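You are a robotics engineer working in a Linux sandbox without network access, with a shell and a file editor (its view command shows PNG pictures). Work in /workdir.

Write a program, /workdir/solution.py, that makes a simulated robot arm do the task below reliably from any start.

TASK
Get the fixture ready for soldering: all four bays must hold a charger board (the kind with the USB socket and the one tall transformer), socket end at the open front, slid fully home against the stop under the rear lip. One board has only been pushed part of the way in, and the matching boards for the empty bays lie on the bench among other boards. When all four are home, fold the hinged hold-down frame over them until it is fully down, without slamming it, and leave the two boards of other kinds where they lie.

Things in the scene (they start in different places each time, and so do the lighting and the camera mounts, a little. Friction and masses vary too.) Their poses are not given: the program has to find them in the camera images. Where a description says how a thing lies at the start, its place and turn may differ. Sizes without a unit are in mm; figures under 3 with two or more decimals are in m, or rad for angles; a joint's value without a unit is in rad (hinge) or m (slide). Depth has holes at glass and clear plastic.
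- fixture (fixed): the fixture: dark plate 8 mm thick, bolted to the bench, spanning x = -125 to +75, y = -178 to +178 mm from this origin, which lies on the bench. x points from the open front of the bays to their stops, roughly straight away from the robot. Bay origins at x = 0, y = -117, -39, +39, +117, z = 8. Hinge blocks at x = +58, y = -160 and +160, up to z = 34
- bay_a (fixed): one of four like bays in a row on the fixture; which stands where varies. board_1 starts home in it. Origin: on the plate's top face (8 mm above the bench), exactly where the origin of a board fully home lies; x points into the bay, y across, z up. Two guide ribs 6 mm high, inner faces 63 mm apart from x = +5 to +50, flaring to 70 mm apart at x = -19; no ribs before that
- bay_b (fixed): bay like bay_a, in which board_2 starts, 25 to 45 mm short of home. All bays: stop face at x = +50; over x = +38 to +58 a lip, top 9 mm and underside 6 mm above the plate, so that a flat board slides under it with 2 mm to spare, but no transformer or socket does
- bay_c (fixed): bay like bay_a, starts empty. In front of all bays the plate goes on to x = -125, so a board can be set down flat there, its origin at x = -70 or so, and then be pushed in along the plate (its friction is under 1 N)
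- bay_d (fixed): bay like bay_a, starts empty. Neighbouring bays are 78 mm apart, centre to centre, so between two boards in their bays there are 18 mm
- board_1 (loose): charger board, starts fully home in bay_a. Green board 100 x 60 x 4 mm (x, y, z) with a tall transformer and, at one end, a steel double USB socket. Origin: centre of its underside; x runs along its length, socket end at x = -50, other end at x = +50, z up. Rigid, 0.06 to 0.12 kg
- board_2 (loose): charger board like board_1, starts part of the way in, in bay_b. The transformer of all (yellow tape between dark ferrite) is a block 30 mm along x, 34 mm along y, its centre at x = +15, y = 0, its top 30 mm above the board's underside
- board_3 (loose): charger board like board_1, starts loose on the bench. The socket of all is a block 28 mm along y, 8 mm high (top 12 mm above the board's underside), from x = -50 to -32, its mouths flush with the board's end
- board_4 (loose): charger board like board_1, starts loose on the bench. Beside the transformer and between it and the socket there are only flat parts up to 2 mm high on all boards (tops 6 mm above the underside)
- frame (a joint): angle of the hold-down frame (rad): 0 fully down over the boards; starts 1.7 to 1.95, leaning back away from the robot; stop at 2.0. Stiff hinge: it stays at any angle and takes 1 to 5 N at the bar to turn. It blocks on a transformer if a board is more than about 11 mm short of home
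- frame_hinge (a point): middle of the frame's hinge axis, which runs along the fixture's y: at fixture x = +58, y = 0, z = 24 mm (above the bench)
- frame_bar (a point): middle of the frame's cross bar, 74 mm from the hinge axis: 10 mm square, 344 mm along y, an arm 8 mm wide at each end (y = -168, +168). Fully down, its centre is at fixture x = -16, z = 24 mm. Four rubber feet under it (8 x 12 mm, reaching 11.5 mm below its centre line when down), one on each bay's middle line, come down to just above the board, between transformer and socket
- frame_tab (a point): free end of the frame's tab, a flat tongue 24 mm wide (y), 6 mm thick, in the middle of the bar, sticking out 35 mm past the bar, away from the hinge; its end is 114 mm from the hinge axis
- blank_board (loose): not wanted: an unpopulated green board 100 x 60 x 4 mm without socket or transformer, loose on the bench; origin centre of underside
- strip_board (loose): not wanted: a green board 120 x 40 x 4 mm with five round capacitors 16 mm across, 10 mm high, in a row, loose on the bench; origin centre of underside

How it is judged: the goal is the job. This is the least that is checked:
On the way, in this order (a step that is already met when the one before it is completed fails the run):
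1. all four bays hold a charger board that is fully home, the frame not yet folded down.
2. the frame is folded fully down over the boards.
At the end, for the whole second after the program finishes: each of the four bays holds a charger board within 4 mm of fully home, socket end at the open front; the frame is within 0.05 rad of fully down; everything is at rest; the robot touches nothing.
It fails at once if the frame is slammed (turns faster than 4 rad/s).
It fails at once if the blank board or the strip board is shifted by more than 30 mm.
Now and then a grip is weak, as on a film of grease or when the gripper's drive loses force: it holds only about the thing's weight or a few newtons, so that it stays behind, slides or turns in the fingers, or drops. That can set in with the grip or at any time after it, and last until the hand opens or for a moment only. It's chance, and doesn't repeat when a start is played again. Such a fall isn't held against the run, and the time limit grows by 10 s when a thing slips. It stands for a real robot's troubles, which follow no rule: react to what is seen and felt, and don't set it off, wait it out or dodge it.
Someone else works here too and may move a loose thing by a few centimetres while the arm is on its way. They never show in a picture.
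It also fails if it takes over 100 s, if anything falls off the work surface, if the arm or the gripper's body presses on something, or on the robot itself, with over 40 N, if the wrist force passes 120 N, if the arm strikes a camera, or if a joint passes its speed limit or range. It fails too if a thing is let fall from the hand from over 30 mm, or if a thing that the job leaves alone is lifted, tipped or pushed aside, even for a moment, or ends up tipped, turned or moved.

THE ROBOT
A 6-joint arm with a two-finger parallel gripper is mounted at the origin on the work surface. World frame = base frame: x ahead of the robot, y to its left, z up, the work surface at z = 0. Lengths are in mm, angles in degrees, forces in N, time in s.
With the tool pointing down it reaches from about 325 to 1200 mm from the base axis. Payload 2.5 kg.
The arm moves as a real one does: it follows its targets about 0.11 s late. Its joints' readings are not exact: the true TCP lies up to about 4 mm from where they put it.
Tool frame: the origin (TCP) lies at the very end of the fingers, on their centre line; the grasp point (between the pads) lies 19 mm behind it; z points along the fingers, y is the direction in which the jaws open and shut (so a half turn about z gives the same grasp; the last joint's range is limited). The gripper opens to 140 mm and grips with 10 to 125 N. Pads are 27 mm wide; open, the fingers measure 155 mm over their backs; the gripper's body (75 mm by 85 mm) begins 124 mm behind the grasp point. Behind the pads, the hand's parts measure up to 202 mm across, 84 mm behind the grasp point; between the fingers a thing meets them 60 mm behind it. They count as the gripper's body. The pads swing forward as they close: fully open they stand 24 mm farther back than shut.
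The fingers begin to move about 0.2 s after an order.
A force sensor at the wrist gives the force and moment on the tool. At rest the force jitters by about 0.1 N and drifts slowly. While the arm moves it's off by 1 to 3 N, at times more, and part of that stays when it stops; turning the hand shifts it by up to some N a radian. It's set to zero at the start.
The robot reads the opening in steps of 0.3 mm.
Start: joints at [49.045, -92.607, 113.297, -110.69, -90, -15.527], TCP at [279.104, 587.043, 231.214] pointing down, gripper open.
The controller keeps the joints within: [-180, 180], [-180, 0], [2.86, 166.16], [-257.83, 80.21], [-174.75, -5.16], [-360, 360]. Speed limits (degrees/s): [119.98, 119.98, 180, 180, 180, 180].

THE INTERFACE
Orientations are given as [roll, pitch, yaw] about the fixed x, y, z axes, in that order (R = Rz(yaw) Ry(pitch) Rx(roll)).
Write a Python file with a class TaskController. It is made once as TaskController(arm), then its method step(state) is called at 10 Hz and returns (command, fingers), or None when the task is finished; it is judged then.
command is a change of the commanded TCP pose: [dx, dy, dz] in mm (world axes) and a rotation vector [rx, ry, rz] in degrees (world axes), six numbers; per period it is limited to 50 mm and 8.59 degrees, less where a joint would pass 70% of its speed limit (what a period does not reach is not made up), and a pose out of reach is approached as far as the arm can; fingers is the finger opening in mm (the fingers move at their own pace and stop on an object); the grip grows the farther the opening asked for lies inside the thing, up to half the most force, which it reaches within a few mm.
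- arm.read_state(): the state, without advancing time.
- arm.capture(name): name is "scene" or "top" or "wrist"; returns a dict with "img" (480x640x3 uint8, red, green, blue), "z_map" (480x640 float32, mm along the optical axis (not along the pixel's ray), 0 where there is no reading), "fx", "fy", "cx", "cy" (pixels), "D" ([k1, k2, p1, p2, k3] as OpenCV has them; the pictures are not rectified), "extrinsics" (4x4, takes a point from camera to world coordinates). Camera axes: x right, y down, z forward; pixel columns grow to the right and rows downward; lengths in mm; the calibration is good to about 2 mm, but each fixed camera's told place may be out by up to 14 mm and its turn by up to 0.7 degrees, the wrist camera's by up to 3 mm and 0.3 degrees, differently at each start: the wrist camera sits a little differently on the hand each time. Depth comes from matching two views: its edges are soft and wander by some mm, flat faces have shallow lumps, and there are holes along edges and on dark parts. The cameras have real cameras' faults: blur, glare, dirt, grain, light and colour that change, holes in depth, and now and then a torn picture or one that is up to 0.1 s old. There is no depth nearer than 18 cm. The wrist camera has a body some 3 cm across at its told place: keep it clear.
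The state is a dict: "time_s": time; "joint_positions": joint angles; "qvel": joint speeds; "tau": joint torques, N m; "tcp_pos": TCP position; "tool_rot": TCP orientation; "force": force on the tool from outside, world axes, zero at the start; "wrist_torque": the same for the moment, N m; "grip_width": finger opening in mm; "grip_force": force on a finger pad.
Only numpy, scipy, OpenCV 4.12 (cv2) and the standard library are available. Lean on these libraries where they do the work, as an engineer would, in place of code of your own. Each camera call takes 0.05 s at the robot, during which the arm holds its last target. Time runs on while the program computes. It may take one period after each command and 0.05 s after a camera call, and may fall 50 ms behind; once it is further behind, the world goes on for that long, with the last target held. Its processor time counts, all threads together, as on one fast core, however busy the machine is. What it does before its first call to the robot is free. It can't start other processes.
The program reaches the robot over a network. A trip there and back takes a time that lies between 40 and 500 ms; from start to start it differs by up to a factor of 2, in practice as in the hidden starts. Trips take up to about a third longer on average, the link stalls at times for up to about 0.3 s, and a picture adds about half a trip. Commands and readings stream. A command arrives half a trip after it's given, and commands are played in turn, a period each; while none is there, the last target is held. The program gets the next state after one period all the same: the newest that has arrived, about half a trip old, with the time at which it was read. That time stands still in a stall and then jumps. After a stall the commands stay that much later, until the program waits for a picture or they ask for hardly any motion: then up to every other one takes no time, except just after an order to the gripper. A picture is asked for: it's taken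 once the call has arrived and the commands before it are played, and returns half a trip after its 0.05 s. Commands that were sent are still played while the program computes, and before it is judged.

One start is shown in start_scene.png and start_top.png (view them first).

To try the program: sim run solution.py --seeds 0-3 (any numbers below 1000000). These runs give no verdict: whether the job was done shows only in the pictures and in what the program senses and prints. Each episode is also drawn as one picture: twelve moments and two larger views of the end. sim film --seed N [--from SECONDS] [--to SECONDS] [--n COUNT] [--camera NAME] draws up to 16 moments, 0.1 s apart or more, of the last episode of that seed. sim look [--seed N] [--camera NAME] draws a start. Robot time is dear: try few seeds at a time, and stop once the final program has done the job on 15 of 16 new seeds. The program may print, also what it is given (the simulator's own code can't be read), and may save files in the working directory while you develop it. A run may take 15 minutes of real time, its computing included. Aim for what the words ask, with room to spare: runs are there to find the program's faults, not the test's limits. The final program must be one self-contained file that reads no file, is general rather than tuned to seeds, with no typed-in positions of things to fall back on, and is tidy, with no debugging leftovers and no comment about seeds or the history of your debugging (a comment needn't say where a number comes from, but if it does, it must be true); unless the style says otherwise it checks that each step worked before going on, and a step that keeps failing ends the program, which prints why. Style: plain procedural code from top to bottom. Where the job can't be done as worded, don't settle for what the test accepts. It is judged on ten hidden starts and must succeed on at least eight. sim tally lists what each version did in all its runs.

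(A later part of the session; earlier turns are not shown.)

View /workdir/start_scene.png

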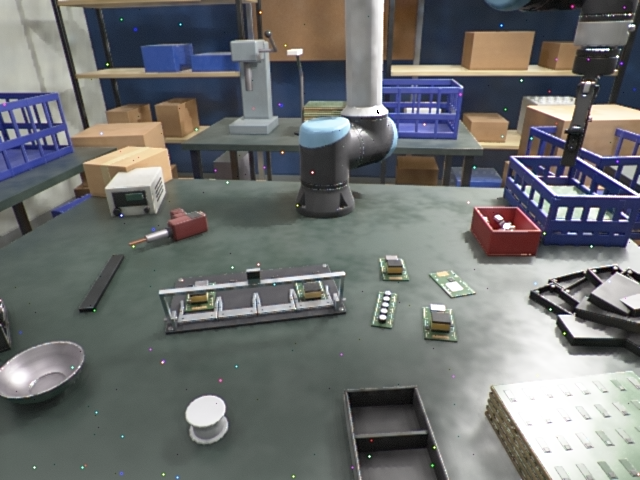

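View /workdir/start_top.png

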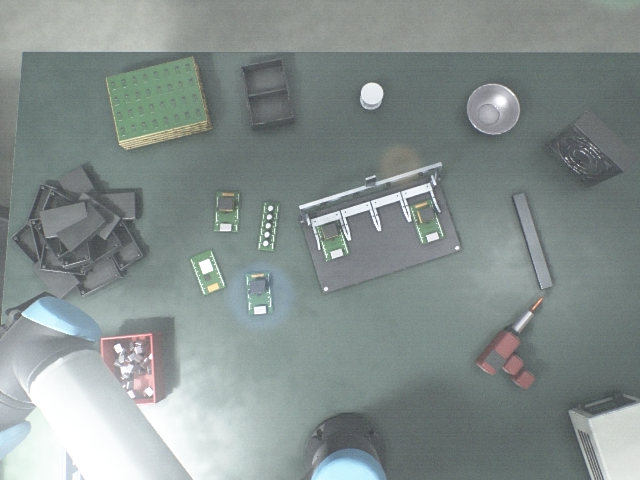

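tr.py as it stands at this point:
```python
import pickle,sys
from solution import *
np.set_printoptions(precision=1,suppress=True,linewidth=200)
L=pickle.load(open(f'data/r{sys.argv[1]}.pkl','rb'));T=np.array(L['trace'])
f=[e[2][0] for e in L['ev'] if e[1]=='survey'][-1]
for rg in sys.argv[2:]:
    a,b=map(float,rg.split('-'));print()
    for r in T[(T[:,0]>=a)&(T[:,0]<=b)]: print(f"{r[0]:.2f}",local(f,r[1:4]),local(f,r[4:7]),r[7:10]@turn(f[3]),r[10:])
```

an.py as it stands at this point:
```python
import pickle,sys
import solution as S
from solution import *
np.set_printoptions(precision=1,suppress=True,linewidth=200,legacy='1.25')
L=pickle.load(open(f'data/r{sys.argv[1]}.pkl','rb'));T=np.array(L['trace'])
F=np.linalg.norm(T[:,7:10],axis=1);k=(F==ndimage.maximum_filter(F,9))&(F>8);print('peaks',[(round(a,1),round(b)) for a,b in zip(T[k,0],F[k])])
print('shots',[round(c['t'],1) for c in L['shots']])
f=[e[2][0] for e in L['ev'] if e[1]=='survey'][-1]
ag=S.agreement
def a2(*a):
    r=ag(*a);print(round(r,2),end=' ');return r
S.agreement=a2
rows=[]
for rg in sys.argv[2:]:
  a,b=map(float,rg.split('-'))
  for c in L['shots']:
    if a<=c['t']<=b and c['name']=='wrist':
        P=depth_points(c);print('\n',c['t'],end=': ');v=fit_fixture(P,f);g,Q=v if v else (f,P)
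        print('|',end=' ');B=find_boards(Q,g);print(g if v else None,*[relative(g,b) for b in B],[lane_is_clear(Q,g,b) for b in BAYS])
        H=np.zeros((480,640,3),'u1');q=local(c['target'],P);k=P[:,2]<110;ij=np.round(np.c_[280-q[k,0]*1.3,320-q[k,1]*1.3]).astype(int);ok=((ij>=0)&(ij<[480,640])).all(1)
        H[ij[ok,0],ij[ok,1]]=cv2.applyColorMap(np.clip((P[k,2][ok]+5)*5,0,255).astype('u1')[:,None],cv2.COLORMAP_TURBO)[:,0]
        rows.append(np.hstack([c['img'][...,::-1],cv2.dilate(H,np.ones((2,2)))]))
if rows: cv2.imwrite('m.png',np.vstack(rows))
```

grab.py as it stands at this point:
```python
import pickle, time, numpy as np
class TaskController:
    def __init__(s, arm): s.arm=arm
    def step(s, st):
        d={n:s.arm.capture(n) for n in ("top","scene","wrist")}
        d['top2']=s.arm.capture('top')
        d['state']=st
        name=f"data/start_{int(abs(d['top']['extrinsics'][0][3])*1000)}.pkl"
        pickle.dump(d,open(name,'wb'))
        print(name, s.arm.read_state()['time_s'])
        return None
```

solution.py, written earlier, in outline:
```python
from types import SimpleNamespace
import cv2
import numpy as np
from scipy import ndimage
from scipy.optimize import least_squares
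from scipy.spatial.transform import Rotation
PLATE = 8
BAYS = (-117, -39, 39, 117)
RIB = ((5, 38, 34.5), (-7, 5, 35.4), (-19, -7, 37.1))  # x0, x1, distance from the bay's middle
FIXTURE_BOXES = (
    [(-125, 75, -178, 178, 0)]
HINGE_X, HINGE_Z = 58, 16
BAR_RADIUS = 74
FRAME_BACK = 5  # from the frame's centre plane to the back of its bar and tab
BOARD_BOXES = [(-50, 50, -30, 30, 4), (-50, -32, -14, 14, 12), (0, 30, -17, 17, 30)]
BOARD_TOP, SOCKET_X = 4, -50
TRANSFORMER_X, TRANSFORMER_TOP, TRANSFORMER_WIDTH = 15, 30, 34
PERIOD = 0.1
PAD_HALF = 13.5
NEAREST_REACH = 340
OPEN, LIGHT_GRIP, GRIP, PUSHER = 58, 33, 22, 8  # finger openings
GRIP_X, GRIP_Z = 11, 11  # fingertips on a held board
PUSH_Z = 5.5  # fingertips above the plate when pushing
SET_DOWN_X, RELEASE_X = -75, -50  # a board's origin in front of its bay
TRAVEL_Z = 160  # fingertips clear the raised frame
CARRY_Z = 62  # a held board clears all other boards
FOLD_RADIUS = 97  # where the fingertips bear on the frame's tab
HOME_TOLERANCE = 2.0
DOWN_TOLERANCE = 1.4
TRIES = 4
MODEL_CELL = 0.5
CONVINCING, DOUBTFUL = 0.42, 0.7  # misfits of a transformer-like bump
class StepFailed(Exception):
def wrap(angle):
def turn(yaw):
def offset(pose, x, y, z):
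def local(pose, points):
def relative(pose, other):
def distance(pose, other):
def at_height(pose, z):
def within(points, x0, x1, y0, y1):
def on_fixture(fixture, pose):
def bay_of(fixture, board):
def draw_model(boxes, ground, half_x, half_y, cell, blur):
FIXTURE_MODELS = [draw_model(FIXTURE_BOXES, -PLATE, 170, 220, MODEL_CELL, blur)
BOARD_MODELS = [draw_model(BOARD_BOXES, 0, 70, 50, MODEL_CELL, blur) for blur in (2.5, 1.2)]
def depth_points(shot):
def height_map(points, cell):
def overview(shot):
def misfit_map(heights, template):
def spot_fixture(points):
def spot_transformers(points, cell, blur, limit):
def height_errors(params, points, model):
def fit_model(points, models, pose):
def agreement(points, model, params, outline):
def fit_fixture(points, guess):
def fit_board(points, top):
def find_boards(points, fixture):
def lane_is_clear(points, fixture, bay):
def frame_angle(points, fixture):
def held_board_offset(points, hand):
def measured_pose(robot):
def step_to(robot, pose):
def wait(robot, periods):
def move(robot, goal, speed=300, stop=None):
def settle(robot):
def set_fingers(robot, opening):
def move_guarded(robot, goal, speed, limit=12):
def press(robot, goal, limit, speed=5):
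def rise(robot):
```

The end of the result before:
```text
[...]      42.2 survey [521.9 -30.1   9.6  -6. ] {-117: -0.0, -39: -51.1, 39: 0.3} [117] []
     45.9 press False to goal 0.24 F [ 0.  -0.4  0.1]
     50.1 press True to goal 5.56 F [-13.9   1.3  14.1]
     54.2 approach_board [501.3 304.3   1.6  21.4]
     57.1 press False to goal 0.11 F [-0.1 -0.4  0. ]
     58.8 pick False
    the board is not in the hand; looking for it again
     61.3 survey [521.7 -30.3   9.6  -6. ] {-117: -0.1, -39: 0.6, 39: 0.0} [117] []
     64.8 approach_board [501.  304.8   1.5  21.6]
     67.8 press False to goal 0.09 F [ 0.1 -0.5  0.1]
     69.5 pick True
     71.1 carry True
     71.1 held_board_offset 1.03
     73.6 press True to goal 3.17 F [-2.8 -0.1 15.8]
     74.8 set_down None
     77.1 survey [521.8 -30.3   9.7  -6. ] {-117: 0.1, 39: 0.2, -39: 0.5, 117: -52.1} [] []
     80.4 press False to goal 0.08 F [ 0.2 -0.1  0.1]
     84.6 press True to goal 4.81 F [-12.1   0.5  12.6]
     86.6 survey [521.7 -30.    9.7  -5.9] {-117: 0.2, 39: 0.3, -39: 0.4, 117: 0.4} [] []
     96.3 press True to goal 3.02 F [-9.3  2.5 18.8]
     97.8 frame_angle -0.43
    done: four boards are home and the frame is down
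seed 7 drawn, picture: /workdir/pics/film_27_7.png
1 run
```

```bash
cd /workdir; python3 tr.py 7 54.2-59.5 42.2-47; python3 an.py 7 22.5-32
```

View /workdir/m.png

```text

54.23 [-94.9 308.6  54.5] [-90.  311.2  52.3] [ 0.1  0.1 -0.1] [58.1  0. ]
54.87 [-94.7 308.6  54.5] [-77.6 317.9  46.7] [ 0.1 -0.2 -0. ] [58.1  0. ]
54.97 [-94.  309.1  54.2] [-62.2 326.2  39.7] [-1.1 -1.3  0.3] [58.1  0. ]
55.07 [-89.  311.8  51.9] [-49.8 332.9  34.1] [-2.6 -1.7  0.7] [58.1  0. ]
55.17 [-78.4 317.4  47.3] [-45.1 335.5  31.9] [-1.2 -1.5 -0.2] [58.1  0. ]
55.26 [-65.9 324.2  41.6] [-45.1 335.5  27.4] [ 0.4 -1.1  0.9] [58.1  0. ]
55.37 [-52.7 331.2  35.5] [-45.1 335.5  22.9] [ 1.  -0.9 -0.6] [58.1  0. ]
55.46 [-46.8 334.4  32.4] [-45.1 335.5  22.9] [ 0.4 -0.1  0.2] [58.1  0. ]
55.56 [-45.2 335.3  28.4] [-45.1 335.5  22.9] [-0.1  0.6 -0.3] [58.1  0. ]
55.67 [-45.2 335.4  24.1] [-45.1 335.5  22.9] [-0.1 -0.5 -0.4] [58.1  0. ]
55.76 [-45.2 335.4  23. ] [-45.1 335.5  22.1] [ 0.  -0.3 -0.2] [58.1  0. ]
55.87 [-45.1 335.4  22.9] [-45.1 335.5  21.3] [ 0.1 -0.3 -0. ] [58.1  0. ]
55.97 [-45.1 335.5  22.8] [-45.1 335.5  20.5] [ 0.1 -0.1  0.3] [58.1  0. ]
56.07 [-45.1 335.5  22.2] [-45.1 335.5  19.8] [-0.2 -0.2  0. ] [58.1  0. ]
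56.17 [-45.1 335.4  21.4] [-45.1 335.5  19. ] [0.1 0.  0. ] [58.1  0. ]
56.27 [-45.1 335.5  20.6] [-45.1 335.5  18.2] [ 0.  -0.2  0.1] [58.1  0. ]
56.36 [-45.1 335.4  20. ] [-45.1 335.5  17.6] [ 0.  -0.2  0.3] [58.1  0. ]
56.46 [-45.1 335.4  19.2] [-45.1 335.5  16.8] [ 0.1 -0.3  0. ] [58.1  0. ]
56.57 [-45.1 335.5  18.4] [-45.1 335.5  16. ] [ 0.1 -0.3  0.1] [58.1  0. ]
56.66 [-45.1 335.4  17.7] [-45.1 335.5  15.3] [-0.1 -0.3 -0.1] [58.1  0. ]
56.77 [-45.1 335.5  16.9] [-45.1 335.5  14.9] [ 0.2 -0.4  0. ] [58.1  0. ]
56.86 [-45.1 335.5  16.2] [-45.1 335.5  14.9] [ 0.1 -0.3 -0.1] [58.1  0. ]
56.97 [-45.1 335.4  15.4] [-45.1 335.5  14.9] [ 0.4 -0.2  0.1] [58.1  0. ]
57.07 [-45.1 335.4  15. ] [-45.1 335.5  13.8] [-0.  -0.4  0. ] [58.1  0. ]
57.17 [-45.1 335.4  14.9] [-45.1 335.5  10.8] [-0.  -0.3  0.2] [58.1  0. ]
57.27 [-45.  335.5  14.8] [-45.1 335.5   7. ] [ 0.2 -0.5  0.5] [58.1  0. ]
57.37 [-45.  335.5  13.7] [-45.1 335.5   4. ] [ 0.3 -0.3  0.2] [58.1  0. ]
57.47 [-45.  335.5  11.1] [-45.1 335.5   2.9] [-0.1  0.2  0.6] [58.1  0. ]
57.57 [-45.  335.5   7.7] [-45.1 335.5   2.9] [-0.6 -0.2  0.4] [58.1  0. ]
57.66 [-45.1 335.4   4.9] [-45.1 335.5   2.9] [ 0.4 -0.  -0.4] [58.1  0. ]
57.77 [-45.2 335.4   3.2] [-45.1 335.5   2.9] [-0.2 -0.3 -0.3] [58.1  0. ]
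57.86 [-45.1 335.4   2.9] [-45.1 335.5   2.9] [ 0.1 -0.2  0.1] [58.1  0. ]
57.96 [-45.1 335.5   2.9] [-45.1 335.5   2.9] [ 0.  -0.1  0. ] [41.8  0. ]
58.07 [-44.6 335.7   3.3] [-45.1 335.5   2.9] [0.2 0.  4.6] [30.9 63.8]
58.17 [-44.6 335.6   3.3] [-45.1 335.5   2.9] [ 0.3 -0.1  5. ] [30.9 63.8]
58.26 [-44.8 335.5   3.1] [-45.1 335.5   7.6] [-0.  -0.3 -0.4] [33.5 12.6]
58.36 [-45.  335.5   2.9] [-45.1 335.5  20. ] [ 0.2 -0.1  0.2] [33.9  3.1]
58.46 [-45.2 335.4   3.3] [-45.1 335.5  35.3] [ 0.4 -0.4 -0.7] [33.9  2.8]
58.56 [-45.3 335.3   7.1] [-45.1 335.5  47.6] [-0.1 -0.6 -1.6] [33.9  2.6]
58.67 [-45.3 335.3  18.4] [-45.1 335.5  52.3] [ 0.8 -1.6 -1.3] [33.9  1.6]
58.77 [-45.  335.5  32.5] [-45.1 335.5  52.3] [-0.   0.5  0.2] [21.9  0. ]
58.87 [-44.8 335.6  44.8] [-45.1 335.5  52.3] [ 1.1 -0.9  2. ] [21.9  0. ]
58.97 [-44.7 335.6  51. ] [-45.1 335.5  52.3] [ 0.  -0.1  0.7] [21.9  0. ]
59.07 [-44.9 335.5  52.3] [-45.1 335.5  52.3] [ 0.2 -0.1  0.1] [21.9  0. ]
59.17 [-45.  335.5  52.4] [-45.1 335.5  52.3] [ 0.  -0.2 -0.1] [40.2  0. ]
59.27 [-45.1 335.5  52.3] [-45.1 335.5  58.9] [ 0.1 -0.3 -0. ] [57.8  0. ]
59.37 [-45.1 335.5  52.3] [-45.1 335.5  76.8] [ 0.  -0.2 -0. ] [58.1  0. ]
59.47 [-45.3 335.4  53. ] [-45.1 335.5 101.3] [-0.3 -1.1 -1.3] [58.1  0. ]

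42.24 [-89.8  10.  150.4] [-91.2   8.2 145.2] [-0.  -0.6  0.1] [8. 0.]
43.00 [-90.   10.1 150.4] [-94.7   2.9 130.6] [ 0.  -0.5 -0. ] [8. 0.]
43.10 [-90.1   9.7 149.6] [-100.    -5.   108.7] [ 0.3 -0.5  1.2] [8. 0.]
43.19 [-91.1   7.9 144.8] [-106.2  -14.4   82.9] [ 2.3 -0.   1.5] [8. 0.]
43.29 [-93.9   3.1 131.9] [-112.4  -23.8   57.1] [ 0.8 -1.3  1. ] [8. 0.]
43.36 [-97.   -1.6 119. ] [-117.6  -31.8   35.2] [0.1 0.2 0.9] [8. 0.]
43.36 [-97.   -1.6 119. ] [-121.2  -37.1   20.6] [0.1 0.2 0.9] [8. 0.]
43.36 [-97.   -1.6 119. ] [-122.4  -38.9   15.5] [0.1 0.2 0.9] [8. 0.]
43.69 [-112.7  -23.3   57.5] [-122.4  -38.9   15.5] [-0.3  0.4 -0.7] [8. 0.]
43.80 [-114.3  -28.3   46.3] [-122.4  -38.9   15.5] [1.9 0.5 3. ] [8. 0.]
43.89 [-118.5  -33.5   30.6] [-122.4  -38.9   15.5] [ 0.8 -1.6 -0.8] [8. 0.]
43.99 [-121.6  -37.2   19.6] [-122.4  -38.9   15.5] [-0.5  0.4 -0.7] [8. 0.]
44.09 [-122.5  -38.6   15.9] [-122.4  -38.9   15.5] [-0.2 -0.7 -0.7] [8. 0.]
44.19 [-122.5  -38.9   15.5] [-122.4  -38.9   14.7] [ 0.1 -0.3 -0.1] [8. 0.]
44.30 [-122.4  -38.9   15.4] [-122.4  -38.9   13.9] [-0.  -0.4  0.2] [8. 0.]
44.39 [-122.4  -38.9   15.4] [-122.4  -38.9   13.1] [ 0.2 -0.4  0.2] [8. 0.]
44.50 [-122.4  -39.    15.1] [-122.4  -38.9   12.7] [-0.2 -0.3  0.3] [8. 0.]
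44.60 [-122.4  -39.    14.3] [-122.4  -38.9   11.9] [ 0.1 -0.2  0.4] [8. 0.]
44.70 [-122.4  -38.9   13.5] [-122.4  -38.9   11.1] [-0.  -0.4 -0.2] [8. 0.]
44.80 [-122.4  -38.9   12.9] [-122.4  -38.9   10.5] [-0.  -0.3 -0.1] [8. 0.]
44.89 [-122.4  -39.    12.4] [-122.4  -38.9   10. ] [-0.  -0.2  0.1] [8. 0.]
44.99 [-122.4  -38.9   11.6] [-122.4  -38.9    9.2] [-0.  -0.2 -0.4] [8. 0.]
45.09 [-122.4  -38.9   10.9] [-122.4  -38.9    8.5] [-0.2 -0.3 -0.2] [8. 0.]
45.19 [-122.4  -38.9   10.3] [-122.4  -38.9    7.9] [-0.  -0.3  0.1] [8. 0.]
45.30 [-122.4  -38.9    9.7] [-122.4  -38.9    7.3] [ 0.1 -0.3 -0. ] [8. 0.]
45.40 [-122.4  -38.9    8.9] [-122.4  -38.9    6.5] [-0.1 -0.3  0. ] [8. 0.]
45.50 [-122.4  -38.9    8.3] [-122.4  -38.9    5.9] [-0.  -0.7 -0.2] [8. 0.]
45.60 [-122.4  -38.9    7.6] [-122.4  -38.9    5.5] [ 0.1 -1.1 -0. ] [8. 0.]
45.70 [-122.4  -38.9    7. ] [-122.4  -38.9    5.5] [ 0.2 -0.9  0. ] [8. 0.]
45.80 [-122.4  -38.9    6.2] [-122.4  -38.9    5.5] [-0.  -0.5 -0. ] [8. 0.]
45.90 [-122.4  -38.9    5.7] [-122.   -38.9    5.5] [ 0.  -0.4  0.1] [8. 0.]
46.00 [-122.4  -38.9    5.5] [-120.8  -38.9    5.5] [-0.1 -0.4  0.2] [8. 0.]
46.10 [-122.4  -39.     5.5] [-118.8  -38.9    5.5] [-0.2 -0.4  0.2] [8. 0.]
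46.20 [-122.2  -38.9    5.5] [-116.2  -38.9    5.5] [-0.2 -0.2 -0.1] [8. 0.]
46.30 [-121.4  -38.9    5.4] [-112.9  -38.9    5.5] [ 0.  -0.7 -0.1] [8. 0.]
46.40 [-119.9  -38.9    5.4] [-109.1  -38.9    5.5] [-0.2 -0.   0.6] [8. 0.]
46.50 [-117.7  -38.9    5.4] [-104.9  -39.     5.5] [ 0.2 -0.4  0. ] [8. 0.]
46.60 [-114.7  -39.     5.5] [-100.5  -39.     5.5] [ 0.3 -0.5 -0.5] [8. 0.]
46.70 [-111.3  -39.     5.5] [-95.9 -39.    5.5] [-0.4 -0.8  0. ] [8.  0.1]
46.80 [-107.3  -39.     5.4] [-91.3 -39.    5.5] [-0.1 -0.   0.1] [8.  0.1]
46.90 [-103.   -38.9    5.4] [-86.8 -39.    5.5] [-1.3 -0.1 -0.1] [8.  0.1]
47.00 [-98.5 -39.    5.5] [-82.6 -39.    5.5] [-0.8 -0.9  0.2] [8.  0.1]
peaks [(9.4, 21), (35.4, 8), (50.2, 26), (73.6, 16), (84.6, 17), (96.3, 21)]
shots [0.0, 2.9, 12.1, 13.9, 23.0, 27.2, 31.6, 37.1, 42.2, 52.8, 54.2, 61.3, 63.3, 64.8, 71.1, 77.1, 86.6, 97.8]

 23.0: 0.98 0.95 0.94 0.93 0.8 0.97 1.0 | 1.0 0.99 0.99 1.0 1.0 0.99 0.99 0.67 0.67 0.0 0.98 0.17 0.22 0.83 0.34 [521.8 -30.    9.5  -5.9] [  -0.3 -117.8   -0.    -0.1] [-0.1 38.9 -0.1  0.3] [-73.9  53.7   1.2 159.2] [False, True, False, True]

 27.2083: 0.95 nan 0.97 0.93 0.77 0.95 0.99 | 1.0 1.0 0.93 1.0 1.0 0.94 1.0 0.99 0.99 0.0 0.97 0.35 nan 0.96 0.57 0.0 0.93 0.5 [522.8 -31.4  10.5  -5.9] [-102.6   63.4    0.9  -18.3] [-57.6 330.4  -8.   27.8] [-0.8 38.8 -0.2 -0.2] [False, True, False, True]

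 31.625: 0.97 nan 0.98 0.97 0.79 1.0 0.99 | 0.99 0.63 0.81 1.0 1.0 0.99 nan nan nan nan nan nan nan 0.84 1.0 [523.  -30.    8.9  -5.9] [-74.1  53.8   1.1 159. ] [ 0.4 40.1 -0.1  1.9] [False, True, False, True]
```

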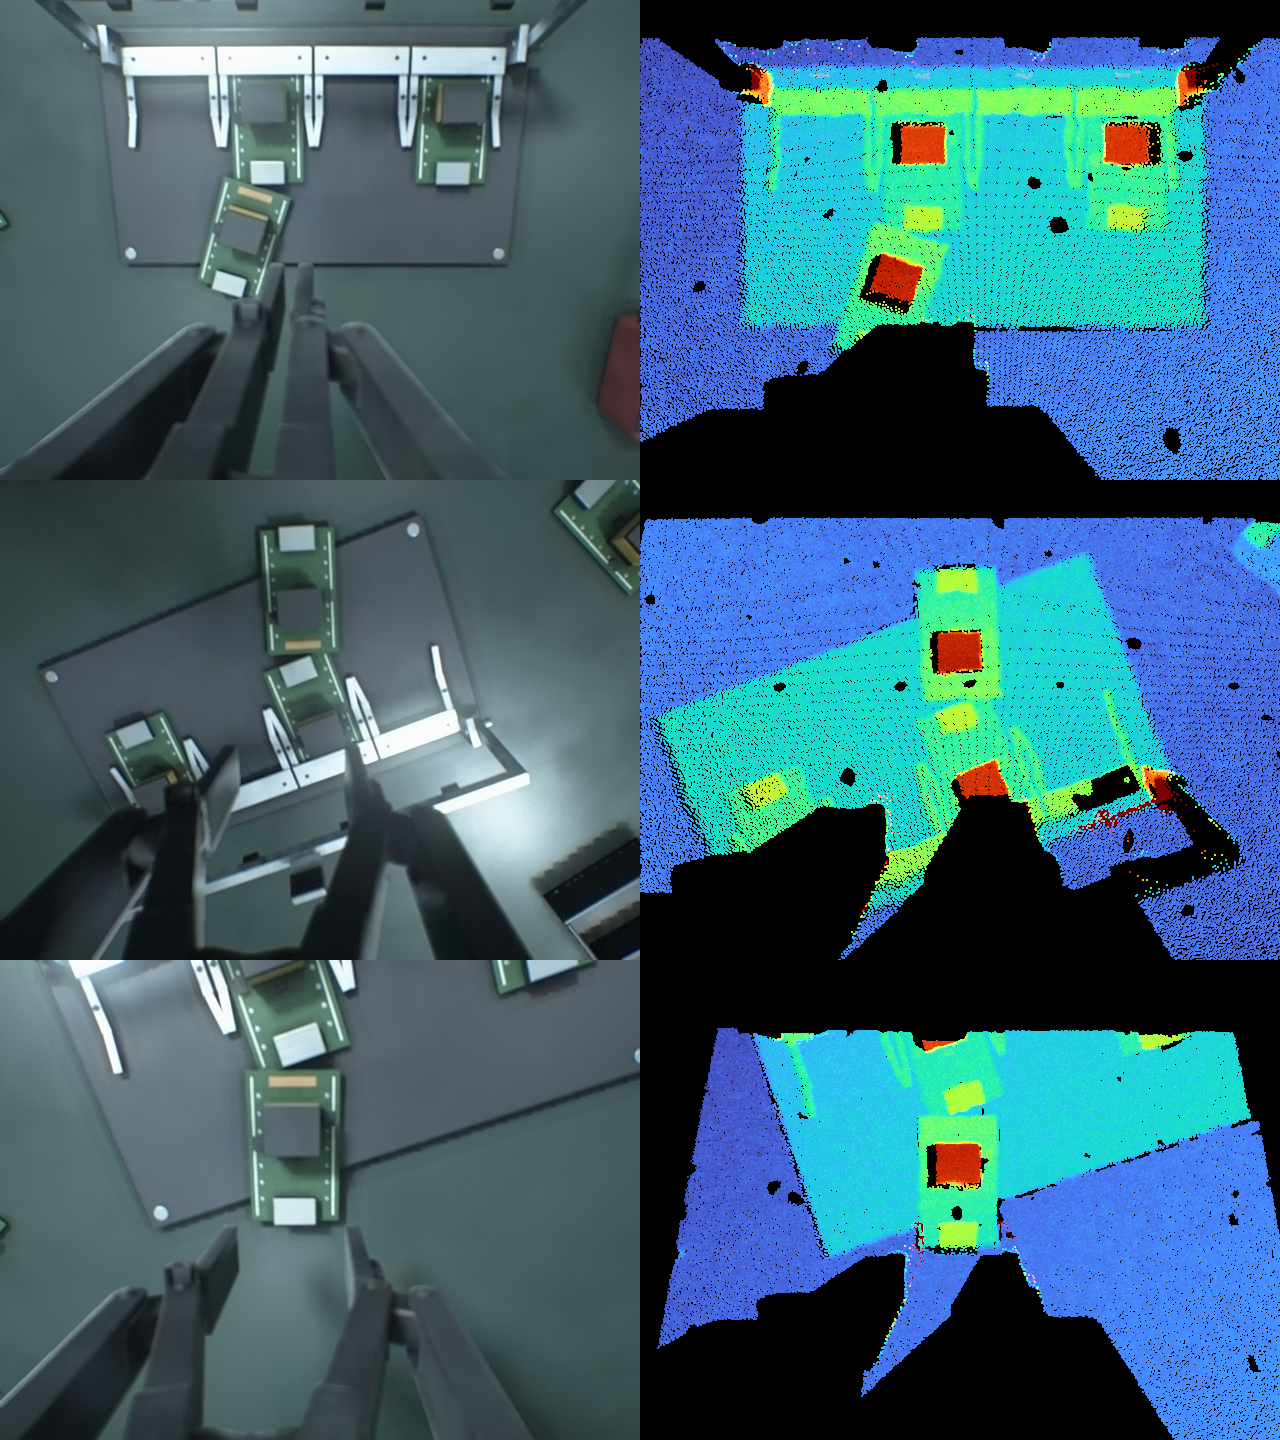

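```bash
cd /workdir; F=""; for s in $(seq 10 39); do F="$F $(sim look --seed $s --camera top | awk '{print $2}')"; done; python3 - $F <<'E'
import cv2,sys,numpy as np
I=[cv2.putText(cv2.imread(f)[120:390,100:500].copy(),str(10+i),(5,20),0,.7,(0,0,255),2) for i,f in enumerate(sys.argv[1:])]
cv2.imwrite('m.png',np.vstack([np.hstack(I[i:i+5]) for i in range(0,30,5)]))
E
```

View /workdir/m.png

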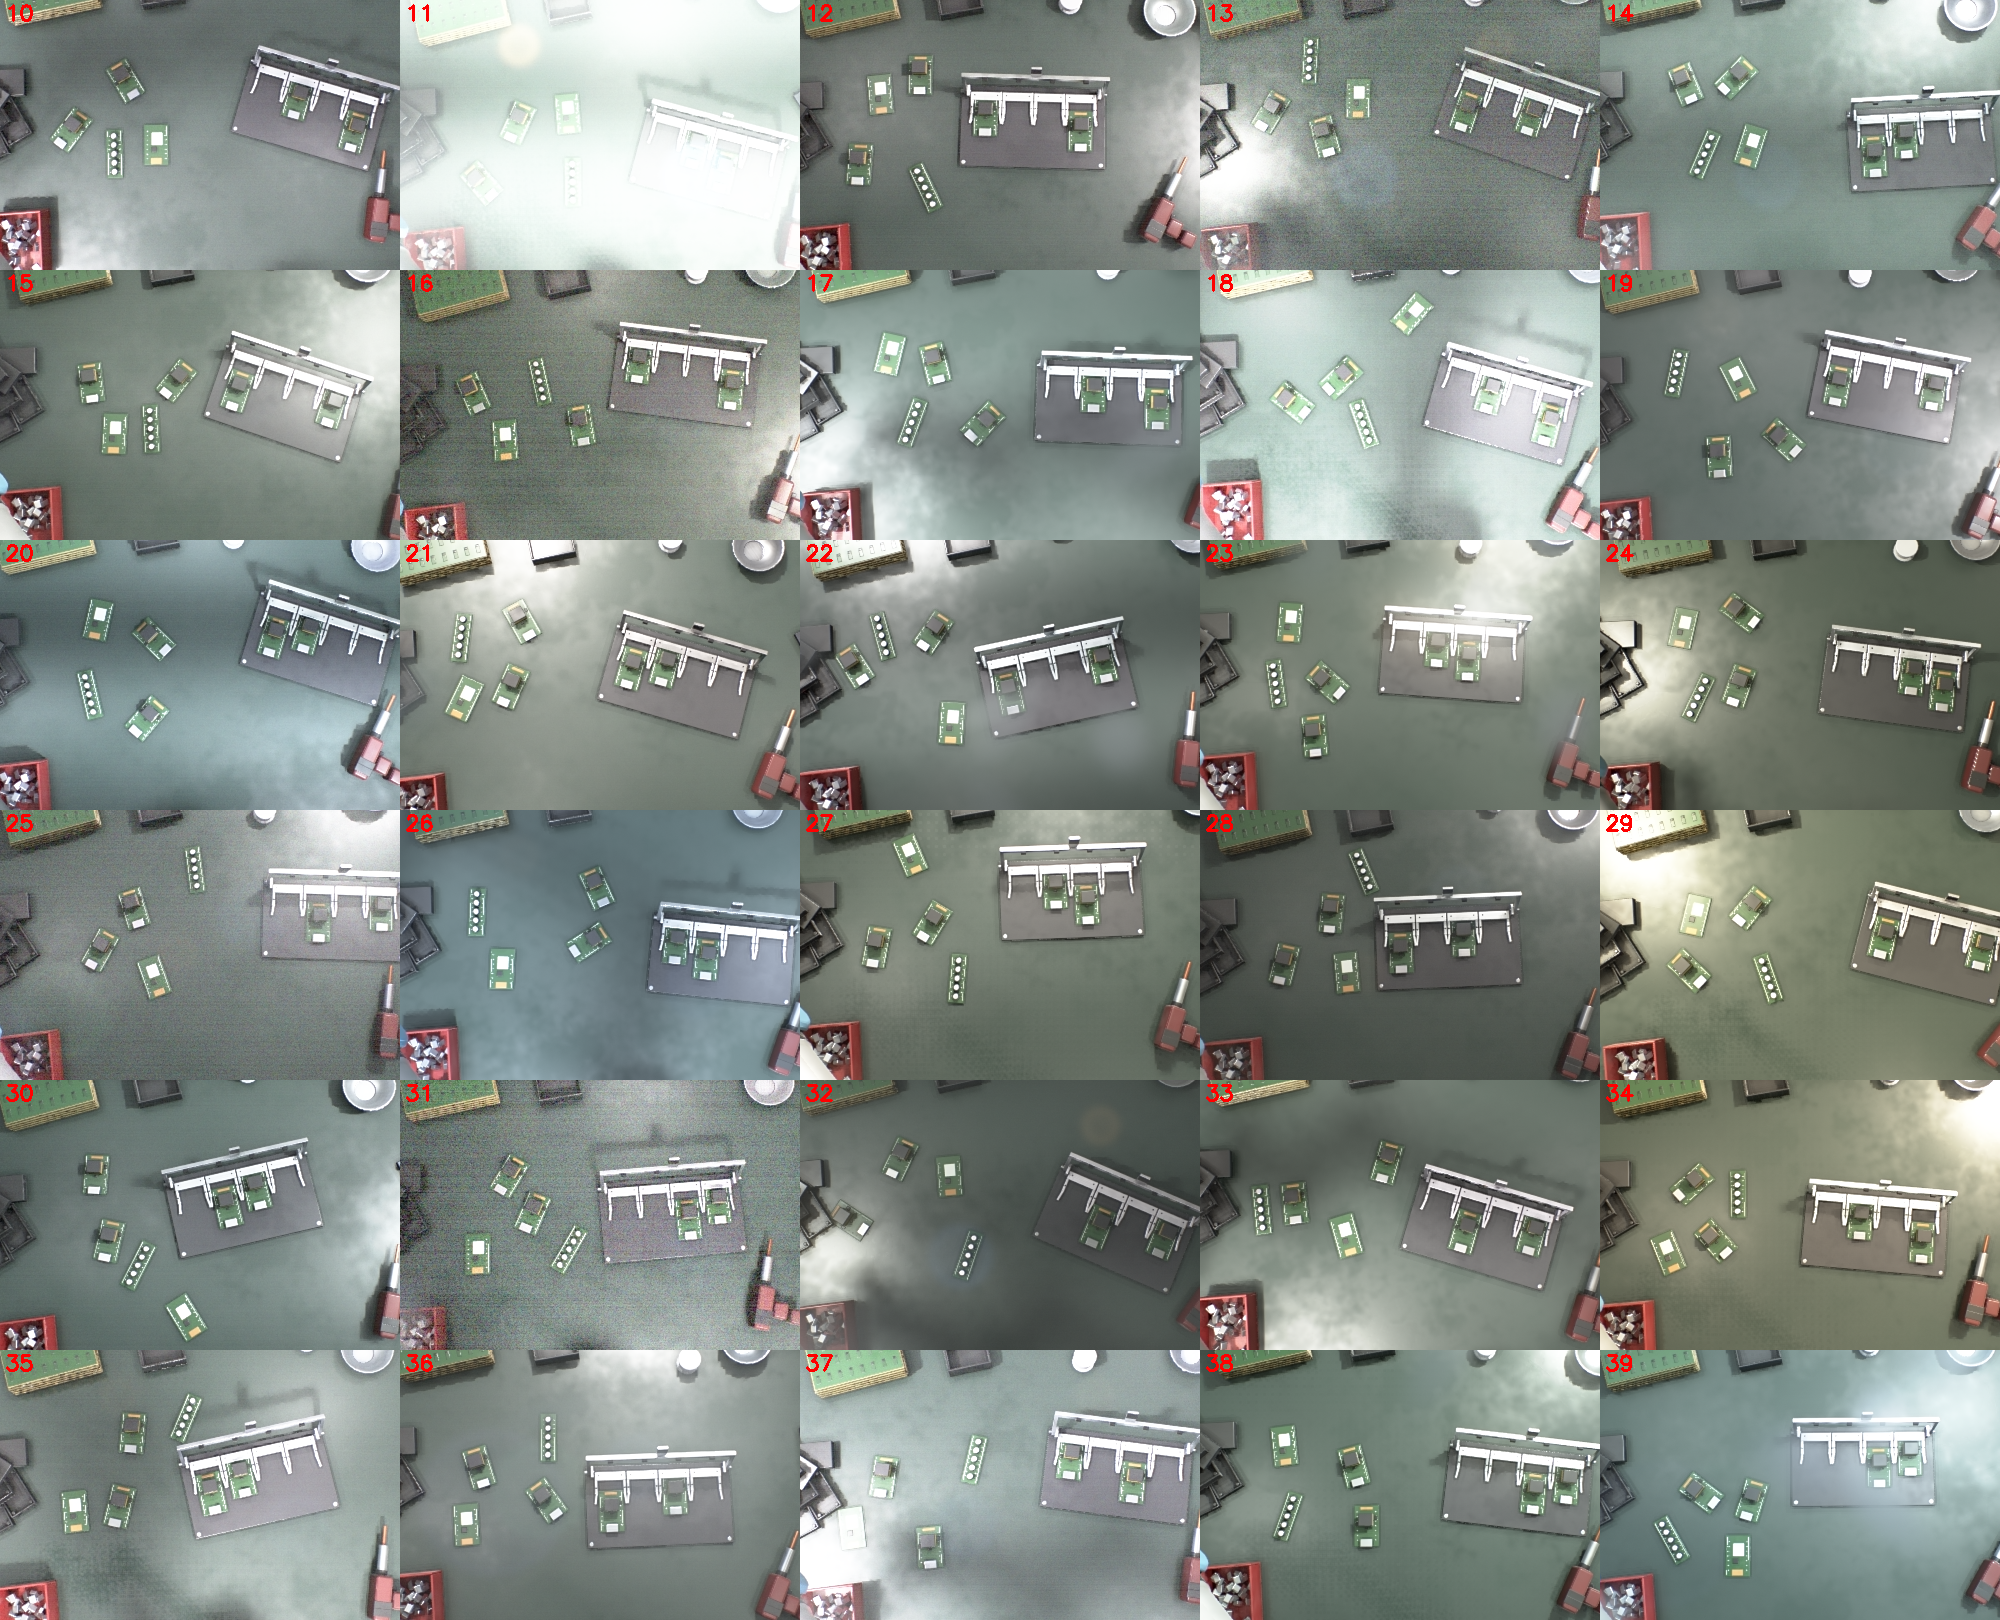

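```bash
cd /workdir; for s in 11 22 32; do sim run grab.py --seeds $s >/dev/null; mv data/start_*.pkl data/s$s.pkl; done
cat > t5.py <<'E'
from solution import *
import pickle
np.set_printoptions(precision=0,suppress=True,linewidth=200)
rows=[]
for i in [*range(10),11,22,32]:
    d=pickle.load(open(f'data/s{i}.pkl','rb'));r=[]
    for k in('top','scene'):
        P=overview(d[k]);P=P[within(P,150,1100,-800,800)];f=spot_fixture(P)
        print(i,k,f,*([] if f is None else [p[:3] for p in loose_places(P,f,CONVINCING)]+['|']+[p[:3] for p in loose_places(P,f,DOUBTFUL)[:4]]))
        if i>10:
            H,c=height_map(P,3);r+=[cv2.resize(d[k]['img'][...,::-1]*(d[k]['z_map']>0)[...,None],(480,360)),cv2.resize(cv2.applyColorMap(np.clip((H.T[::-1,::-1]+8)*4,0,255).astype('u1'),cv2.COLORMAP_TURBO),(520,360))]
    if r: rows.append(np.hstack(r))
cv2.imwrite('m.png',np.vstack(rows))
E
python3 t5.py
```

View /workdir/m.png

```text
0 top [642. -22.   8.   0.] [454. 419.  30.] [622. 359.  29.] | [454. 419.  30.] [622. 359.  29.] [962. 251.  26.] [906. 159.  25.]
0 scene [597. -29.   8.   0.] [598. 356.  31.] | [598. 356.  31.] [426. 420.  29.]
1 top [589.  54.   8.  18.] [546. 450.  26.] [502. 310.  27.] | [546. 450.  26.] [502. 310.  27.]
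1 scene [573.  23.   8.  18.] | [554. 428.  29.] [506. 284.  28.]
2 top [598. -16.   8.   3.] [414. 200.  31.] [634. 260.  28.] | [414. 200.  31.] [634. 260.  28.]
2 scene [554. -14.   8.   6.] [606. 268.  27.] | [606. 268.  27.] [382. 200.  25.] [ 150. -628.   22.]
3 top [ 563. -254.    8.  -12.] [366. 273.  27.] [546. 385.  29.] | [366. 273.  27.] [546. 385.  29.]
3 scene [ 537. -238.    8.  -12.] [542. 396.  28.] | [542. 396.  28.] [358. 280.  30.] [ 458. -520.   22.]
4 top [510. -28.   8.  -3.] [382. 370.  29.] [630. 242.  29.] | [382. 370.  29.] [630. 242.  29.] [818. 154.  21.]
4 scene [477. -44.   8.   0.] [614. 236.  29.] | [614. 236.  29.] [366. 360.  27.]
5 top [572. -26.   8.   3.] [570. 332.  29.] [550. 476.  29.] | [570. 332.  29.] [550. 476.  29.] [890. 152.  27.] [874. 244.  26.]
5 scene [554. -33.   8.   3.] [570. 328.  30.] | [570. 328.  30.] [538. 472.  28.]
6 top [605. -34.   8.   9.] [418. 351.  27.] [598. 347.  26.] | [418. 351.  27.] [598. 347.  26.]
6 scene [588. -34.   8.   9.] [606. 348.  28.] | [606. 348.  28.] [426. 352.  29.]
7 top [537. -29.   8.  -6.] [518. 312.  28.] [674. 244.  25.] | [518. 312.  28.] [674. 244.  25.] [818. 152.  30.]
7 scene [501. -13.   8.  -9.] [658. 256.  28.] [502. 324.  26.] | [658. 256.  28.] [502. 324.  26.] [ 418. -264.   19.]
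8 top [617. -32.   8.  12.] [402. 272.  27.] [546. 272.  29.] | [402. 272.  27.] [546. 272.  29.] [334. 664.  19.]
8 scene [599. -23.   8.   9.] [414. 272.  27.] | [414. 272.  27.] [546. 280.  30.]
9 top [599. -77.   8.  12.] [530. 456.  29.] [654. 284.  31.] | [530. 456.  29.] [654. 284.  31.] [970. 256.  23.] [906. 160.  25.]
9 scene [552. -99.   8.  12.] [618. 280.  29.] | [618. 280.  29.] [494. 452.  31.] [ 150. -620.   20.]
11 top [ 446. -161.    8.  -15.] [538. 317.  27.] [390. 417.  28.] | [538. 317.  27.] [390. 417.  28.]
11 scene [ 437. -166.    8.  -15.] [542. 304.  28.] | [542. 304.  28.] [386. 404.  29.]
22 top [508. -23.   8.  12.] [622. 261.  31.] [538. 473.  31.] | [622. 261.  31.] [538. 473.  31.] [874. 237.  24.]
22 scene [472. -11.   8.  12.] [602. 277.  29.] | [602. 277.  29.] [522. 485.  29.] [ 466. -235.   24.]
32 top [ 477. -180.    8.  -27.] [646. 358.  29.] [486. 494.  28.] | [646. 358.  29.] [486. 494.  28.]
32 scene [ 439. -194.    8.  -24.] [626. 332.  28.] | [626. 332.  28.] [470. 476.  26.]
```

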